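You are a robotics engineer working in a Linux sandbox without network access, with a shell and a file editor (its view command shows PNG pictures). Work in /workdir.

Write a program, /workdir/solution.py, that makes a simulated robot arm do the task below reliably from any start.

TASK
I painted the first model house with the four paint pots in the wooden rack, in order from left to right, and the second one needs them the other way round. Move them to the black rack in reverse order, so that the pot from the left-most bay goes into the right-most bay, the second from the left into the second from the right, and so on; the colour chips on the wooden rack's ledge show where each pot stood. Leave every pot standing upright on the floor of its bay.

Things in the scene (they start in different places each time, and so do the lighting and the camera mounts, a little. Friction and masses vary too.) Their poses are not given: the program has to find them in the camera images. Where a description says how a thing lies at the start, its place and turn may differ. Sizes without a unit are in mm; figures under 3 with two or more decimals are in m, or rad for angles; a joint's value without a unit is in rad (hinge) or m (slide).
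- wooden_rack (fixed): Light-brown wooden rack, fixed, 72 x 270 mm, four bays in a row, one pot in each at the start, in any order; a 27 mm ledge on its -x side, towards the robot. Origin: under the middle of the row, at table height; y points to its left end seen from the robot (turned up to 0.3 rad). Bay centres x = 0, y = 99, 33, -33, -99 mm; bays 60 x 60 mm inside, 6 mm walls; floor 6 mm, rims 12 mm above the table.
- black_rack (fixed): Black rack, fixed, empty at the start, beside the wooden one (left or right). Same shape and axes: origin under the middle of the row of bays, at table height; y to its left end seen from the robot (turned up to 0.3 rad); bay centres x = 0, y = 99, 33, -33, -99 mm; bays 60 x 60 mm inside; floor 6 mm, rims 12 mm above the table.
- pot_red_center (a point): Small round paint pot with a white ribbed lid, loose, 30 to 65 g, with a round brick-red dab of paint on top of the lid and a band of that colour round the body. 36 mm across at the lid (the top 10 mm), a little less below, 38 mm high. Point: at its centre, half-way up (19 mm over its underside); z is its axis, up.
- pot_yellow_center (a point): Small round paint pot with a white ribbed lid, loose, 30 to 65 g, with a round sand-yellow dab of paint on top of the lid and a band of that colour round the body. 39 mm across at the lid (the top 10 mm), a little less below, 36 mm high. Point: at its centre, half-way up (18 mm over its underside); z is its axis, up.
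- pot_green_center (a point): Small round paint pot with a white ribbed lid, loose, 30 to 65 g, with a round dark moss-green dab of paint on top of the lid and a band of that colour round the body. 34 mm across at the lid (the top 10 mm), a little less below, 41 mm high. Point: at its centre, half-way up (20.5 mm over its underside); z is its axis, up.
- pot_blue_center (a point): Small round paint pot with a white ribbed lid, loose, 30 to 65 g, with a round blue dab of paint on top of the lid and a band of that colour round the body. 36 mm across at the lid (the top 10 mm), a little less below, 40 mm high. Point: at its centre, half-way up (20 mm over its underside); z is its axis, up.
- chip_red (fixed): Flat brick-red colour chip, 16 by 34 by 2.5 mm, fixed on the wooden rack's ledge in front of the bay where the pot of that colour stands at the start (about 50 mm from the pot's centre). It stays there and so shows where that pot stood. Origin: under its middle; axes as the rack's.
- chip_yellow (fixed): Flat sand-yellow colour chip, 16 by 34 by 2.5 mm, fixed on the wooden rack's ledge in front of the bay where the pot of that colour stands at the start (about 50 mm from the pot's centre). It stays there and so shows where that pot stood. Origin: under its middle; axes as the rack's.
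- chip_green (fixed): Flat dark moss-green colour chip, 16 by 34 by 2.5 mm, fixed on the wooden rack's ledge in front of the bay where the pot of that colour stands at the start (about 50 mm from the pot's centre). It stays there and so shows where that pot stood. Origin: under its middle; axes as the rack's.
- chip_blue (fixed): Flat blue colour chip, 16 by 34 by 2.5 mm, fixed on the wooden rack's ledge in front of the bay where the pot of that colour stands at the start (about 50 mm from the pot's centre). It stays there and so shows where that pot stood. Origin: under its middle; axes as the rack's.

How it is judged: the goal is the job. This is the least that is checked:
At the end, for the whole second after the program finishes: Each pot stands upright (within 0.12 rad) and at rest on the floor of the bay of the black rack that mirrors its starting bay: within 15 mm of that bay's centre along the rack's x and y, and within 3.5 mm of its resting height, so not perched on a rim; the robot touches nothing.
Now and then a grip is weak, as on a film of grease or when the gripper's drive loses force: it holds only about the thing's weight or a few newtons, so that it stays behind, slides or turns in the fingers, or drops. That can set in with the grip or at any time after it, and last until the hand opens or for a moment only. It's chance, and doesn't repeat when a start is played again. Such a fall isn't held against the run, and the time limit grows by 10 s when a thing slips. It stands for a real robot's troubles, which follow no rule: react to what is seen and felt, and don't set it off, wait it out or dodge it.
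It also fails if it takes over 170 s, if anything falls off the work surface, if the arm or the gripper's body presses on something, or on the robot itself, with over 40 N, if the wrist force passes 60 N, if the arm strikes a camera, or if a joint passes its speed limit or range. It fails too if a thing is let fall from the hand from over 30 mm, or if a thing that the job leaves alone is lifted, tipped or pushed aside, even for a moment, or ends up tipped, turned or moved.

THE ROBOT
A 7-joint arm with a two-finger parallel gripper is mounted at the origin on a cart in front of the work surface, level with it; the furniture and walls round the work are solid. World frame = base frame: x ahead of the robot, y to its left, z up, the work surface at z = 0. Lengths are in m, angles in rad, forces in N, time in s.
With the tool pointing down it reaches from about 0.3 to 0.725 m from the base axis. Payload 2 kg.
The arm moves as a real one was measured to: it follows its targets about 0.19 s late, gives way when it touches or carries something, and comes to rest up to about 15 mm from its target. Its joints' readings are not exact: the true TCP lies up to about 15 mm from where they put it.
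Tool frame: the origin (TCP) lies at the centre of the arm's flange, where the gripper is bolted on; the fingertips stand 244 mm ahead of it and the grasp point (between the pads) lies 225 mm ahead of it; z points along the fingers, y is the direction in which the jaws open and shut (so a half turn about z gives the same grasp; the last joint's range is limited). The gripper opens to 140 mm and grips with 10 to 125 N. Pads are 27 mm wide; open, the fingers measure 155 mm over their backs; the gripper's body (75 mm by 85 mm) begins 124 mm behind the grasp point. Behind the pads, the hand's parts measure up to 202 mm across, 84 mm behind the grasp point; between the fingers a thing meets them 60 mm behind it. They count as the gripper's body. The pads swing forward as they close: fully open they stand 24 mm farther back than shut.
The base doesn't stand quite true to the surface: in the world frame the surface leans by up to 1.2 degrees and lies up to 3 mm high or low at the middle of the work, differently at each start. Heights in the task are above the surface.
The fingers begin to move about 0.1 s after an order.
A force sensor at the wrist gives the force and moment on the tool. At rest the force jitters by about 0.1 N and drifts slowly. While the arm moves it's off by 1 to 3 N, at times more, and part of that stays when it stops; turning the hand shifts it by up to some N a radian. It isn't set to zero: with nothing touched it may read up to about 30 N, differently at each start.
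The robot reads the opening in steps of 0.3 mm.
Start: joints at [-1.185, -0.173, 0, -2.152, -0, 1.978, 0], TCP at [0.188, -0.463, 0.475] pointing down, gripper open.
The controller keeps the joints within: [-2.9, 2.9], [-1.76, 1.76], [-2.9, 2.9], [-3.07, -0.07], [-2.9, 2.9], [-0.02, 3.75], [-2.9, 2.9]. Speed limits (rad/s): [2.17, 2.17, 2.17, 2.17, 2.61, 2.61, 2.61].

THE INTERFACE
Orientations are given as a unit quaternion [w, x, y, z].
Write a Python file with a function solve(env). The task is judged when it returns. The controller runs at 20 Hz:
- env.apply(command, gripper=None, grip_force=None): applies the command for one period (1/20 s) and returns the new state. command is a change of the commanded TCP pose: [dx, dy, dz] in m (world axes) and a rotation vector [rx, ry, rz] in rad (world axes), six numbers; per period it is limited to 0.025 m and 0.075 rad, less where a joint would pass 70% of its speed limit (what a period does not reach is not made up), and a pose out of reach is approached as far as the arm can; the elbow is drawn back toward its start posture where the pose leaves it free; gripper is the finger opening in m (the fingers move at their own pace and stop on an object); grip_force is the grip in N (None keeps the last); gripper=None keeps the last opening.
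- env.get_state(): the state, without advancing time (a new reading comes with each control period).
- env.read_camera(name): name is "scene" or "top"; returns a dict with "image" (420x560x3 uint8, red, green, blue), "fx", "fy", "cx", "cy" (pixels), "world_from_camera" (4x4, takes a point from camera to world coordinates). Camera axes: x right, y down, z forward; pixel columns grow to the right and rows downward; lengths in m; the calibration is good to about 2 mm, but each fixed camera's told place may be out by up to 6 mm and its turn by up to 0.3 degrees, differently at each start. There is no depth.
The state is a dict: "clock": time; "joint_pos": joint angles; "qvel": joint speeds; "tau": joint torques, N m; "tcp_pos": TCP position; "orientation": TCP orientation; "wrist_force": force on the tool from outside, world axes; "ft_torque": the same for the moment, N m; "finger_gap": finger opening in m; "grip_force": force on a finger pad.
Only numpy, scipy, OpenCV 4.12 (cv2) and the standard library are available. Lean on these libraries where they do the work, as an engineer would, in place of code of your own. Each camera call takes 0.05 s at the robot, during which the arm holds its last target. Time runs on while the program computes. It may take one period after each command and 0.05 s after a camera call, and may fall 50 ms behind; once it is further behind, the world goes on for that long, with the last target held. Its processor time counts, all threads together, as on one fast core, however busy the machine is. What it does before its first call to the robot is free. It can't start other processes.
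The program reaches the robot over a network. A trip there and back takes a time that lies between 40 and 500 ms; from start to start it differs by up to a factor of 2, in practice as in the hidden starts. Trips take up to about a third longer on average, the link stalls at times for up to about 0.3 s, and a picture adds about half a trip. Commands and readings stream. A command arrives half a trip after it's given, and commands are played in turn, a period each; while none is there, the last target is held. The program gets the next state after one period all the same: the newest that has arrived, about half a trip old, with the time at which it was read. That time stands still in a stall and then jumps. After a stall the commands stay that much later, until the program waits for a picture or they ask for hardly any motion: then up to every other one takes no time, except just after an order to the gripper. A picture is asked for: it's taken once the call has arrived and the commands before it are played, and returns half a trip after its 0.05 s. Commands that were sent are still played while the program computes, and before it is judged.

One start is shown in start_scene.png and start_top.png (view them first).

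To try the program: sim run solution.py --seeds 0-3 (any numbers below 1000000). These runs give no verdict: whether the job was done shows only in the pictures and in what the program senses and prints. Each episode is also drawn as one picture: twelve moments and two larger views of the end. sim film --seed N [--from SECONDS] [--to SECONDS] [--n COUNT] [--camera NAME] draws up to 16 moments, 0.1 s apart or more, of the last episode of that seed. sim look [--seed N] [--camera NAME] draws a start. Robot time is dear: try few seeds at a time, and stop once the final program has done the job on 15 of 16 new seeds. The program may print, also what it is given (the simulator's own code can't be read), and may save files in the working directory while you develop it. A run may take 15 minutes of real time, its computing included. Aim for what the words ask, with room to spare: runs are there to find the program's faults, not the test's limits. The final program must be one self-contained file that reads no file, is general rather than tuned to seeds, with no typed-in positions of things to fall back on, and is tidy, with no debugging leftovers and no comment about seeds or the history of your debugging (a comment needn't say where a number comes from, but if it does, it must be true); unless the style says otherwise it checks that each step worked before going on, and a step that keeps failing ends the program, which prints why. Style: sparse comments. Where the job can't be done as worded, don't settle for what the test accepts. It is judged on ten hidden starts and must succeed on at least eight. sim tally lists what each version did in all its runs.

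View /workdir/start_scene.png

View /workdir/start_top.png

```bash
cd /workdir; ls -la; sim --help; sim run --help; sim look --help; sim film --help; nproc
```

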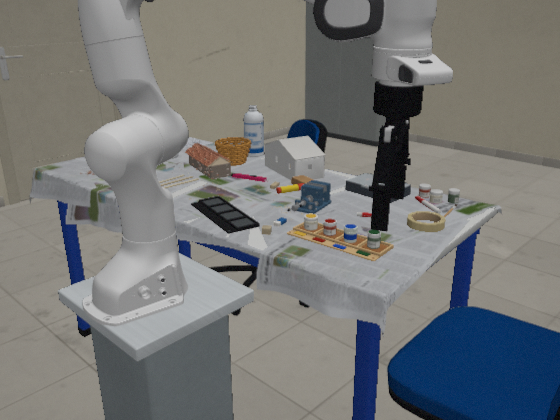

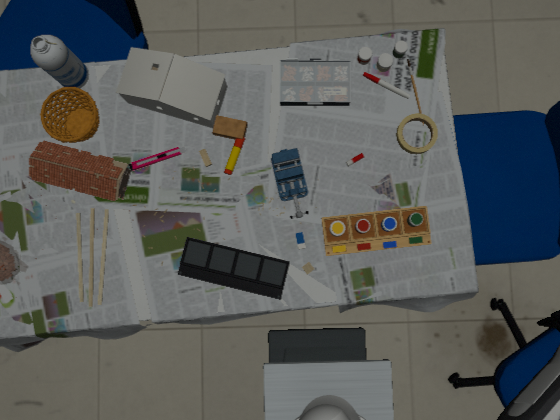

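```text
total 632
drwxr-xr-x  3 agent agent   4096 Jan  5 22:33 .
drwxr-xr-x 23 root  root    4096 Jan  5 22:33 ..
drwxr-xr-x  2 agent agent   4096 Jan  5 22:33 pics
-rw-r--r--  1 agent agent 336214 Jan  1  1970 start_scene.png
-rw-r--r--  1 agent agent 293088 Jan  1  1970 start_top.png
usage: sim [-h] {run,look,film,tally} ...

positional arguments:
  {run,look,film,tally}

options:
  -h, --help            show this help message and exit
usage: sim run [-h] [--seeds SEEDS] [--film] program

positional arguments:
  program

options:
  -h, --help     show this help message and exit
  --seeds SEEDS
  --film
usage: sim look [-h] [--seed SEED] [--camera CAMERA]

options:
  -h, --help       show this help message and exit
  --seed SEED
  --camera CAMERA
usage: sim film [-h] [--seed SEED] [--from START] [--to STOP] [--n N]
                [--camera CAMERA]

options:
  -h, --help       show this help message and exit
  --seed SEED
  --from START
  --to STOP
  --n N
  --camera CAMERA
4
```

```bash
cd /workdir; for s in 0 1 2 3 4 5 6 7 8 9 10 11; do sim look --seed $s --camera top; done; sim look --seed 0; ls -la pics; python3 -c "import cv2,scipy,numpy;print(cv2.__version__,scipy.__version__)"; python3 -c "import matplotlib"
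```

```text
picture: /workdir/pics/look_1.png
picture: /workdir/pics/look_2.png
picture: /workdir/pics/look_3.png
picture: /workdir/pics/look_4.png
picture: /workdir/pics/look_5.png
picture: /workdir/pics/look_6.png
picture: /workdir/pics/look_7.png
picture: /workdir/pics/look_8.png
picture: /workdir/pics/look_9.png
picture: /workdir/pics/look_10.png
picture: /workdir/pics/look_11.png
picture: /workdir/pics/look_12.png
picture: /workdir/pics/look_13.png
total 3776
drwxr-xr-x 2 agent agent   4096 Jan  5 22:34 .
drwxr-xr-x 3 agent agent   4096 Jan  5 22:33 ..
-rw-r--r-- 1 agent agent 292882 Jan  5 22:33 look_1.png
-rw-r--r-- 1 agent agent 290628 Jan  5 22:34 look_10.png
-rw-r--r-- 1 agent agent 292091 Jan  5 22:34 look_11.png
-rw-r--r-- 1 agent agent 294146 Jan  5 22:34 look_12.png
-rw-r--r-- 1 agent agent 322362 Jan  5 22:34 look_13.png
-rw-r--r-- 1 agent agent 294547 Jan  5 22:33 look_2.png
-rw-r--r-- 1 agent agent 296975 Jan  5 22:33 look_3.png
-rw-r--r-- 1 agent agent 293965 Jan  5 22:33 look_4.png
-rw-r--r-- 1 agent agent 291703 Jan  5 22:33 look_5.png
-rw-r--r-- 1 agent agent 293808 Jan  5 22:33 look_6.png
-rw-r--r-- 1 agent agent 288703 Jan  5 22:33 look_7.png
-rw-r--r-- 1 agent agent 294103 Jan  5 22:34 look_8.png
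-rw-r--r-- 1 agent agent 293480 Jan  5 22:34 look_9.png
4.12.0 1.16.1
Traceback (most recent call last):
  File "<string>", line 1, in <module>
    import matplotlib
ModuleNotFoundError: No module named 'matplotlib'
```

```bash
cd /workdir; python3 -c "
import cv2,numpy as np
I=[cv2.imread(f'pics/look_{i}.png') for i in range(1,13)]
print(I[0].shape)
cv2.imwrite('m.png',np.vstack([np.hstack(I[i*3:i*3+3]) for i in range(4)]))
a=cv2.imread('start_top.png')[190:310,160:450];b=cv2.imread('start_scene.png')[170:290,160:450]
cv2.imwrite('z.png',cv2.resize(np.vstack([a,b]),None,fx=5,fy=5,interpolation=cv2.INTER_CUBIC))
"
```

View /workdir/m.png

View /workdir/z.png

```text
(420, 560, 3)
```

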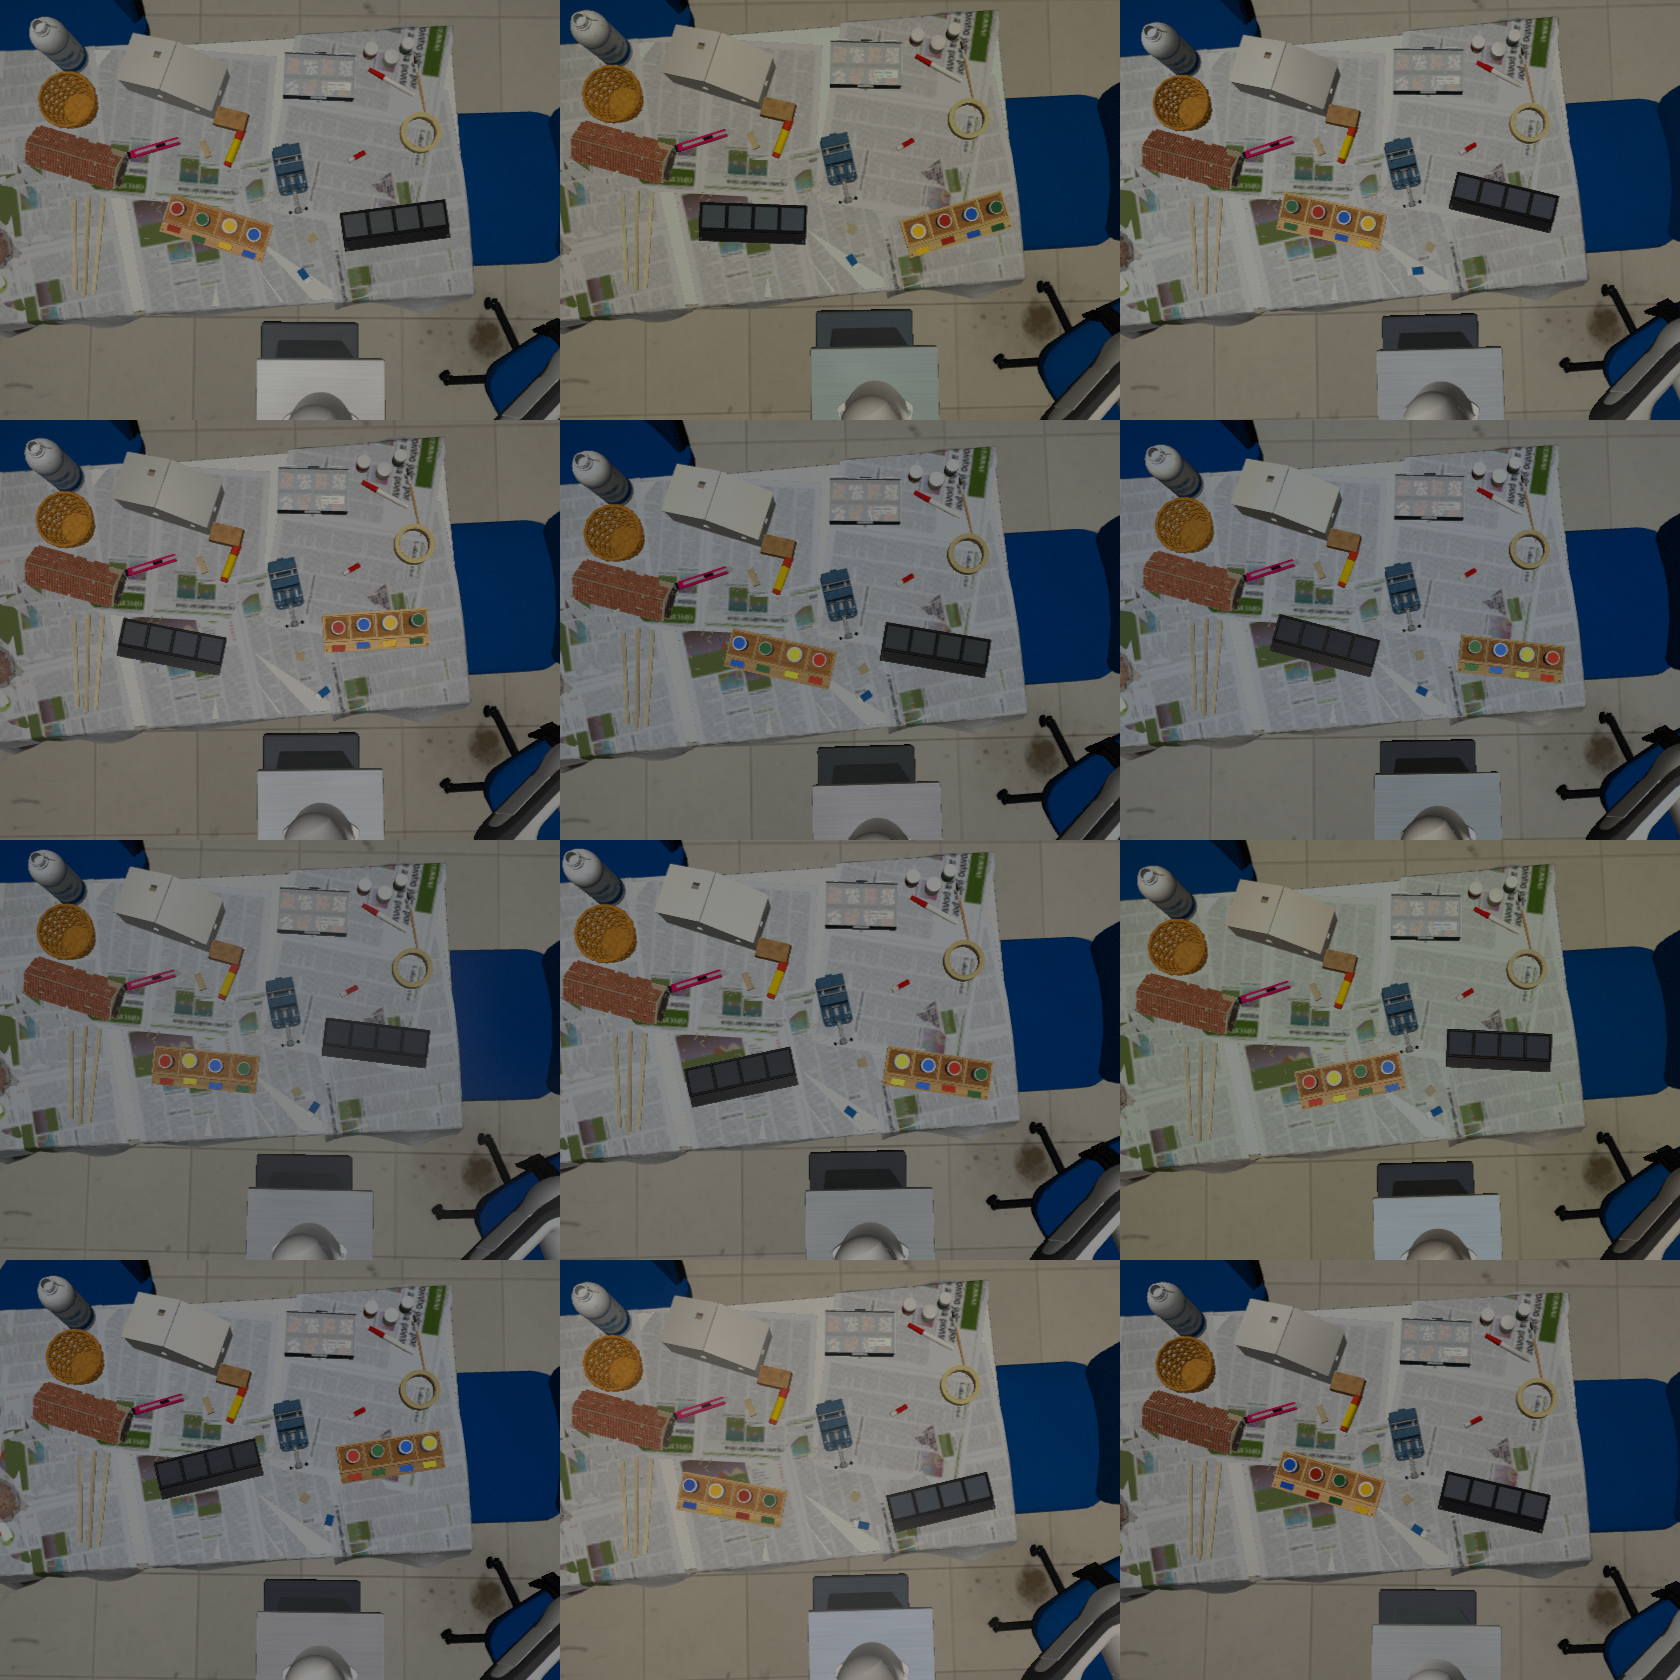

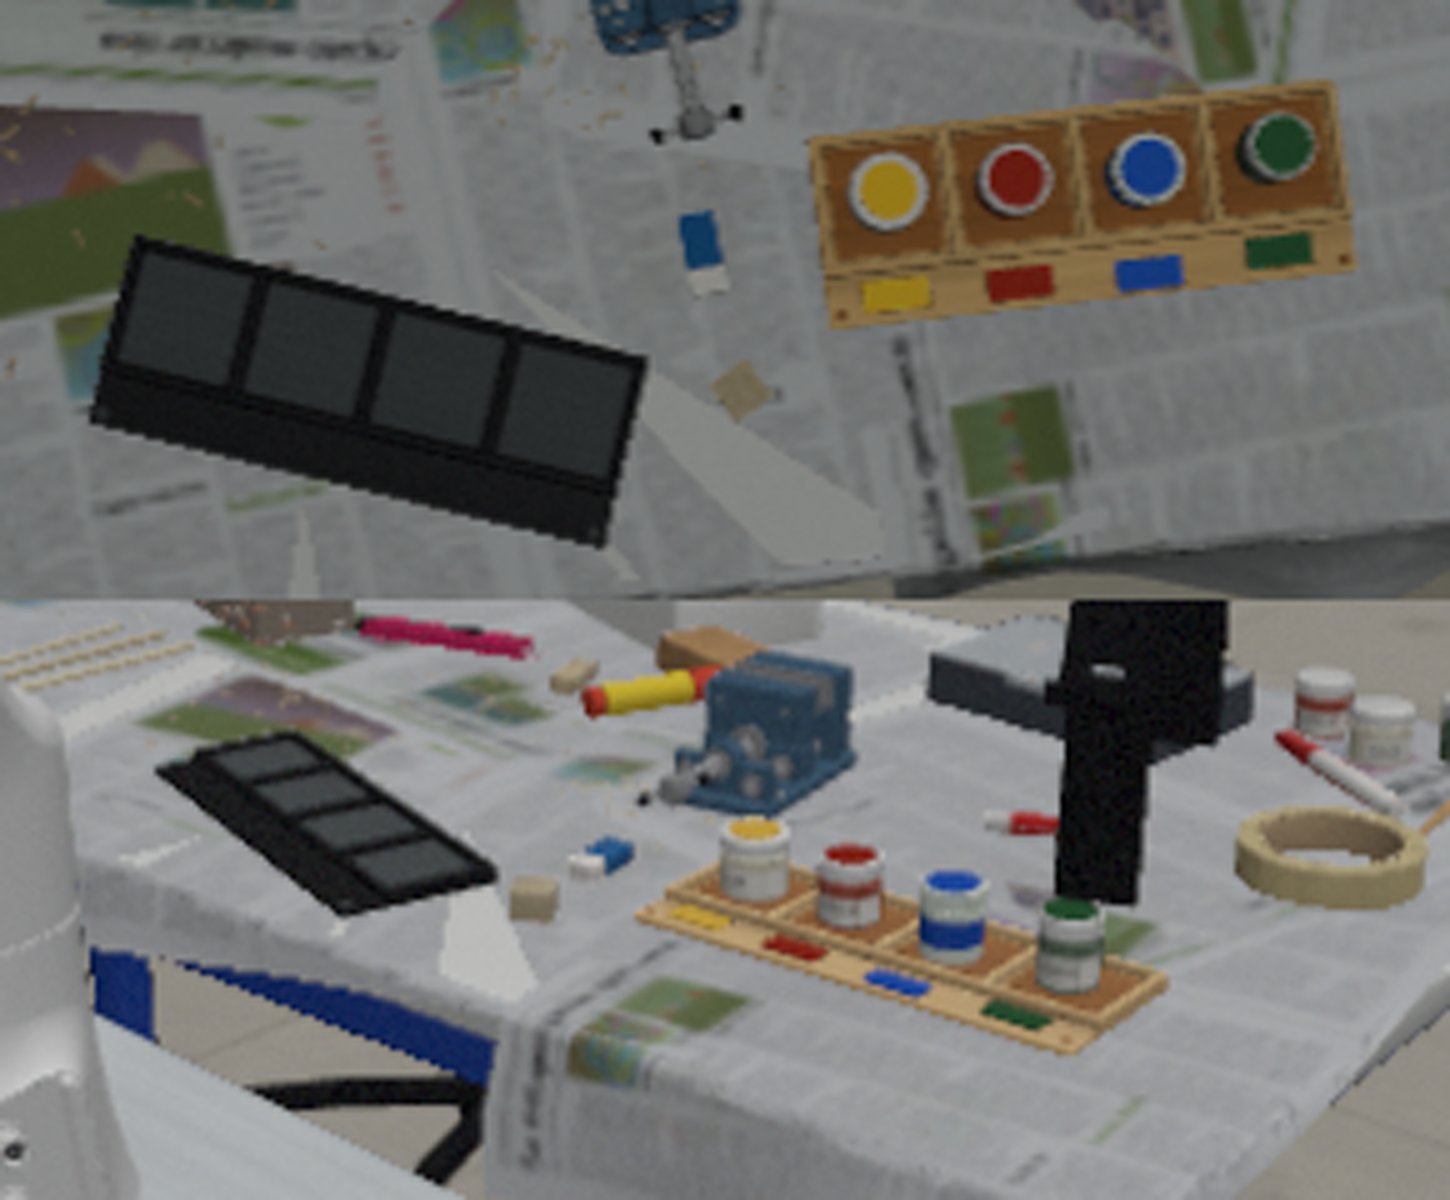

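```bash
cd /workdir; mkdir -p dev; cat > dev/probe.py <<'E'
import numpy as np, pickle
from scipy.spatial.transform import Rotation as R
def solve(env):
    log=[];pics=[]
    s=env.get_state();print(s)
    rot=lambda s:R.from_quat(s['orientation'],scalar_first=True)
    c=[np.array(s['tcp_pos']),rot(s)]
    def step(p,r,g=None):
        s=env.apply(np.r_[p-c[0],(r*c[1].inv()).as_rotvec()],gripper=g);c[:]=p,r
        log.append((p,r.as_quat(),s))
    def go(tip,r,g=None,v=.25):
        r0=c[1];t0=c[0]+r0.apply([0,0,.244]);d=(r*r0.inv()).as_rotvec();tip=np.array(tip)
        n=int(max(np.linalg.norm(tip-t0)/v,np.linalg.norm(d)/.6,.6)*20)
        for i in range(1,n+1):
            u=i/n;u=u*u*(3-2*u);ri=R.from_rotvec(d*u)*r0
            step(t0+(tip-t0)*u-ri.apply([0,0,.244]),ri,g)
        for i in range(24):step(*c)
    def snap():
        t=env.get_state()['clock']
        pics.append((env.read_camera('top'),env.read_camera('scene'),env.get_state()))
        s=env.get_state();print(t,s['clock'],np.round((s['tcp_pos']-c[0])*1e3,1),np.round((rot(s)*c[1].inv()).as_rotvec(),4),np.round(s['joint_pos'],2),s['finger_gap'],np.round(s['wrist_force'],1))
    snap()
    for k in (0,1):print({a:b for a,b in pics[0][k].items() if a!='image'})
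    print(c[1].as_matrix())
    y=c[1].apply([0,1,0]);sg=np.sign(y[0])
    D=R.from_matrix(np.array([[0,sg,0],[sg,0,0],[0,0,-1]]).T)
    Y=lambda a:R.from_rotvec([0,a,0])
    go([.43,-.2,.13],D,.07);snap()
    go([.43,-.2,.07],D,.07);snap()
    go([.43,-.2,.07],D,.0);snap()
    go([.46,-.2,.09],Y(-.45)*D,.0);snap()
    go([.43,-.2,.14],D,.07)
    go([.43,.25,.14],D,.07);snap()
    go([.43,.25,.08],D,.07);snap()
    go([.43,.25,.08],D,.0);snap()
    go([.46,.25,.1],Y(-.45)*D,.0);snap()
    go([.46,.25,.1],Y(-.45)*R.from_rotvec([0,0,np.pi/2])*D,.05);snap()
    pickle.dump((log,pics),open('/workdir/dev/probe.pkl','wb'))
E
sim run dev/probe.py --seeds 0
```

```text
seed 0: ran (31.61 s)
  peaks (forces smoothed over 0.04 s; joint_speed as a share of its limit): {'wrist_N': 1.6, 'joint_speed': 0.57}
  printed:
    {'clock': 0.0, 'joint_pos': array([-1.18500328e+00, -1.74162762e-01,  2.13130218e-04, -2.15094900e+00,
            9.90245306e-09,  1.97858016e+00,  6.00017821e-06]), 'qvel': array([-2.29730247e-03, -1.78315488e-03, -2.07616231e-03, -2.15892778e-04,
            9.95832315e-04,  3.67589898e-03,  3.18308052e-05]), 'tau': array([ -0.14919517, -24.90142648,  -0.33090804,  23.72969327,
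             0.65145588,   2.50121851,  -0.0343492 ]), 'tcp_pos': array([ 0.18826909, -0.46325778,  0.4758487 ]), 'orientation': array([ 5.16131533e-04,  8.29602870e-01, -5.58353180e-01,  7.33815366e-04]), 'wrist_force': array([  7.28175408,  13.97139114, -23.40053946]), 'ft_torque': array([ 0.43258574, -0.01737013,  0.12246057]), 'grip_force': 0.0, 'finger_gap': 0.139988}
    0.0 0.625 [-0. -0.  0.] [-0. -0.  0.] [-1.18 -0.17  0.   -2.15 -0.    1.98  0.  ] 0.139988 [  7.1  13.9 -23.4]
    {'fx': 538.8461649831843, 'fy': 538.8461649831843, 'cx': 288.1747173994038, 'cy': 223.42754135713164, 'world_from_camera': array([[ 0.00267941, -0.99745299,  0.07127664,  0.39412082],
           [-0.99995138, -0.00199603,  0.00965721,  0.06934061],
           [-0.00949034, -0.07129905, -0.99740984,  1.3639929 ],
           [ 0.        ,  0.        ,  0.        ,  1.        ]])}
    {'fx': 542.5850033003396, 'fy': 542.5850033003396, 'cx': 275.3039571050902, 'cy': 209.76975878503023, 'world_from_camera': array([[ 0.68725281, -0.26432829,  0.67661963, -0.57841997],
           [-0.72535265, -0.19927508,  0.65890285, -0.96521668],
           [-0.03933323, -0.94362068, -0.32868359,  0.55862209],
           [ 0.        ,  0.        ,  0.        ,  1.        ]])}
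    [[ 3.76482376e-01 -9.26423558e-01  6.41183301e-04]
     [-9.26422044e-01 -3.76482920e-01 -1.67582469e-03]
     [ 1.79391803e-03  3.69121155e-05 -9.99998390e-01]]
    3.2917 4.05 [-4.1  1.5  0.6] [0.0152 0.0036 0.0097] [-0.71 -0.16  0.26 -2.4   0.07  2.23  1.07] 0.07015199999999999 [  8.3  13.5 -23.8]
    5.8333 6.6083 [ 0.2 -0.6 -0.7] [0.0205 0.0075 0.0092] [-0.58 -0.04  0.15 -2.45  0.03  2.39  1.1 ] 0.07015199999999999 [  8.3  13.7 -23.7]
    8.4083 9.15 [ 0.2 -0.6 -0.6] [0.0202 0.0074 0.0092] [-0.52 -0.04  0.08 -2.45  0.03  2.39  1.1 ] 0.0 [  8.3  13.5 -23.6]
    11.1 11.9167 [ 6.1 -2.6 -2.9] [0.009  0.0175 0.0027] [-0.28 -0.19 -0.15 -2.74  0.67  2.89  0.52] 0.0 [  8.2  13.6 -22.9]
    16.8083 17.6083 [-1.3 -3.4 -1.7] [ 0.0195 -0.0082  0.0084] [ 0.21 -0.11  0.31 -2.33  0.06  2.24  2.04] 0.07015199999999999 [  8.   13.8 -23.6]
    19.4083 20.1667 [ 1.8 -2.  -1.5] [0.0058 0.0233 0.0075] [ 0.35  0.01  0.17 -2.36  0.02  2.35  2.07] 0.07015199999999999 [  8.2  13.6 -23.7]
    21.975 22.725 [ 1.8 -2.  -1.5] [0.0054 0.023  0.0075] [ 0.43  0.01  0.09 -2.36  0.02  2.35  2.07] 0.0 [  8.3  13.6 -23.9]
    24.675 25.425 [ 6.   1.7 -2.9] [-0.0135  0.0193  0.0035] [ 0.36 -0.15  0.19 -2.65 -0.65  2.8   2.7 ] 0.0 [  8.5  13.5 -23.4]
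    29.225 30.15 [ 4.   2.5 -2.5] [ 0.0022  0.009  -0.0125] [ 0.49 -0.15  0.06 -2.65 -0.71  2.8   1.19] 0.049928 [  4.3  12.8 -24.6]
seed 0 drawn, picture: /workdir/pics/film_1_0.png
1 run
```

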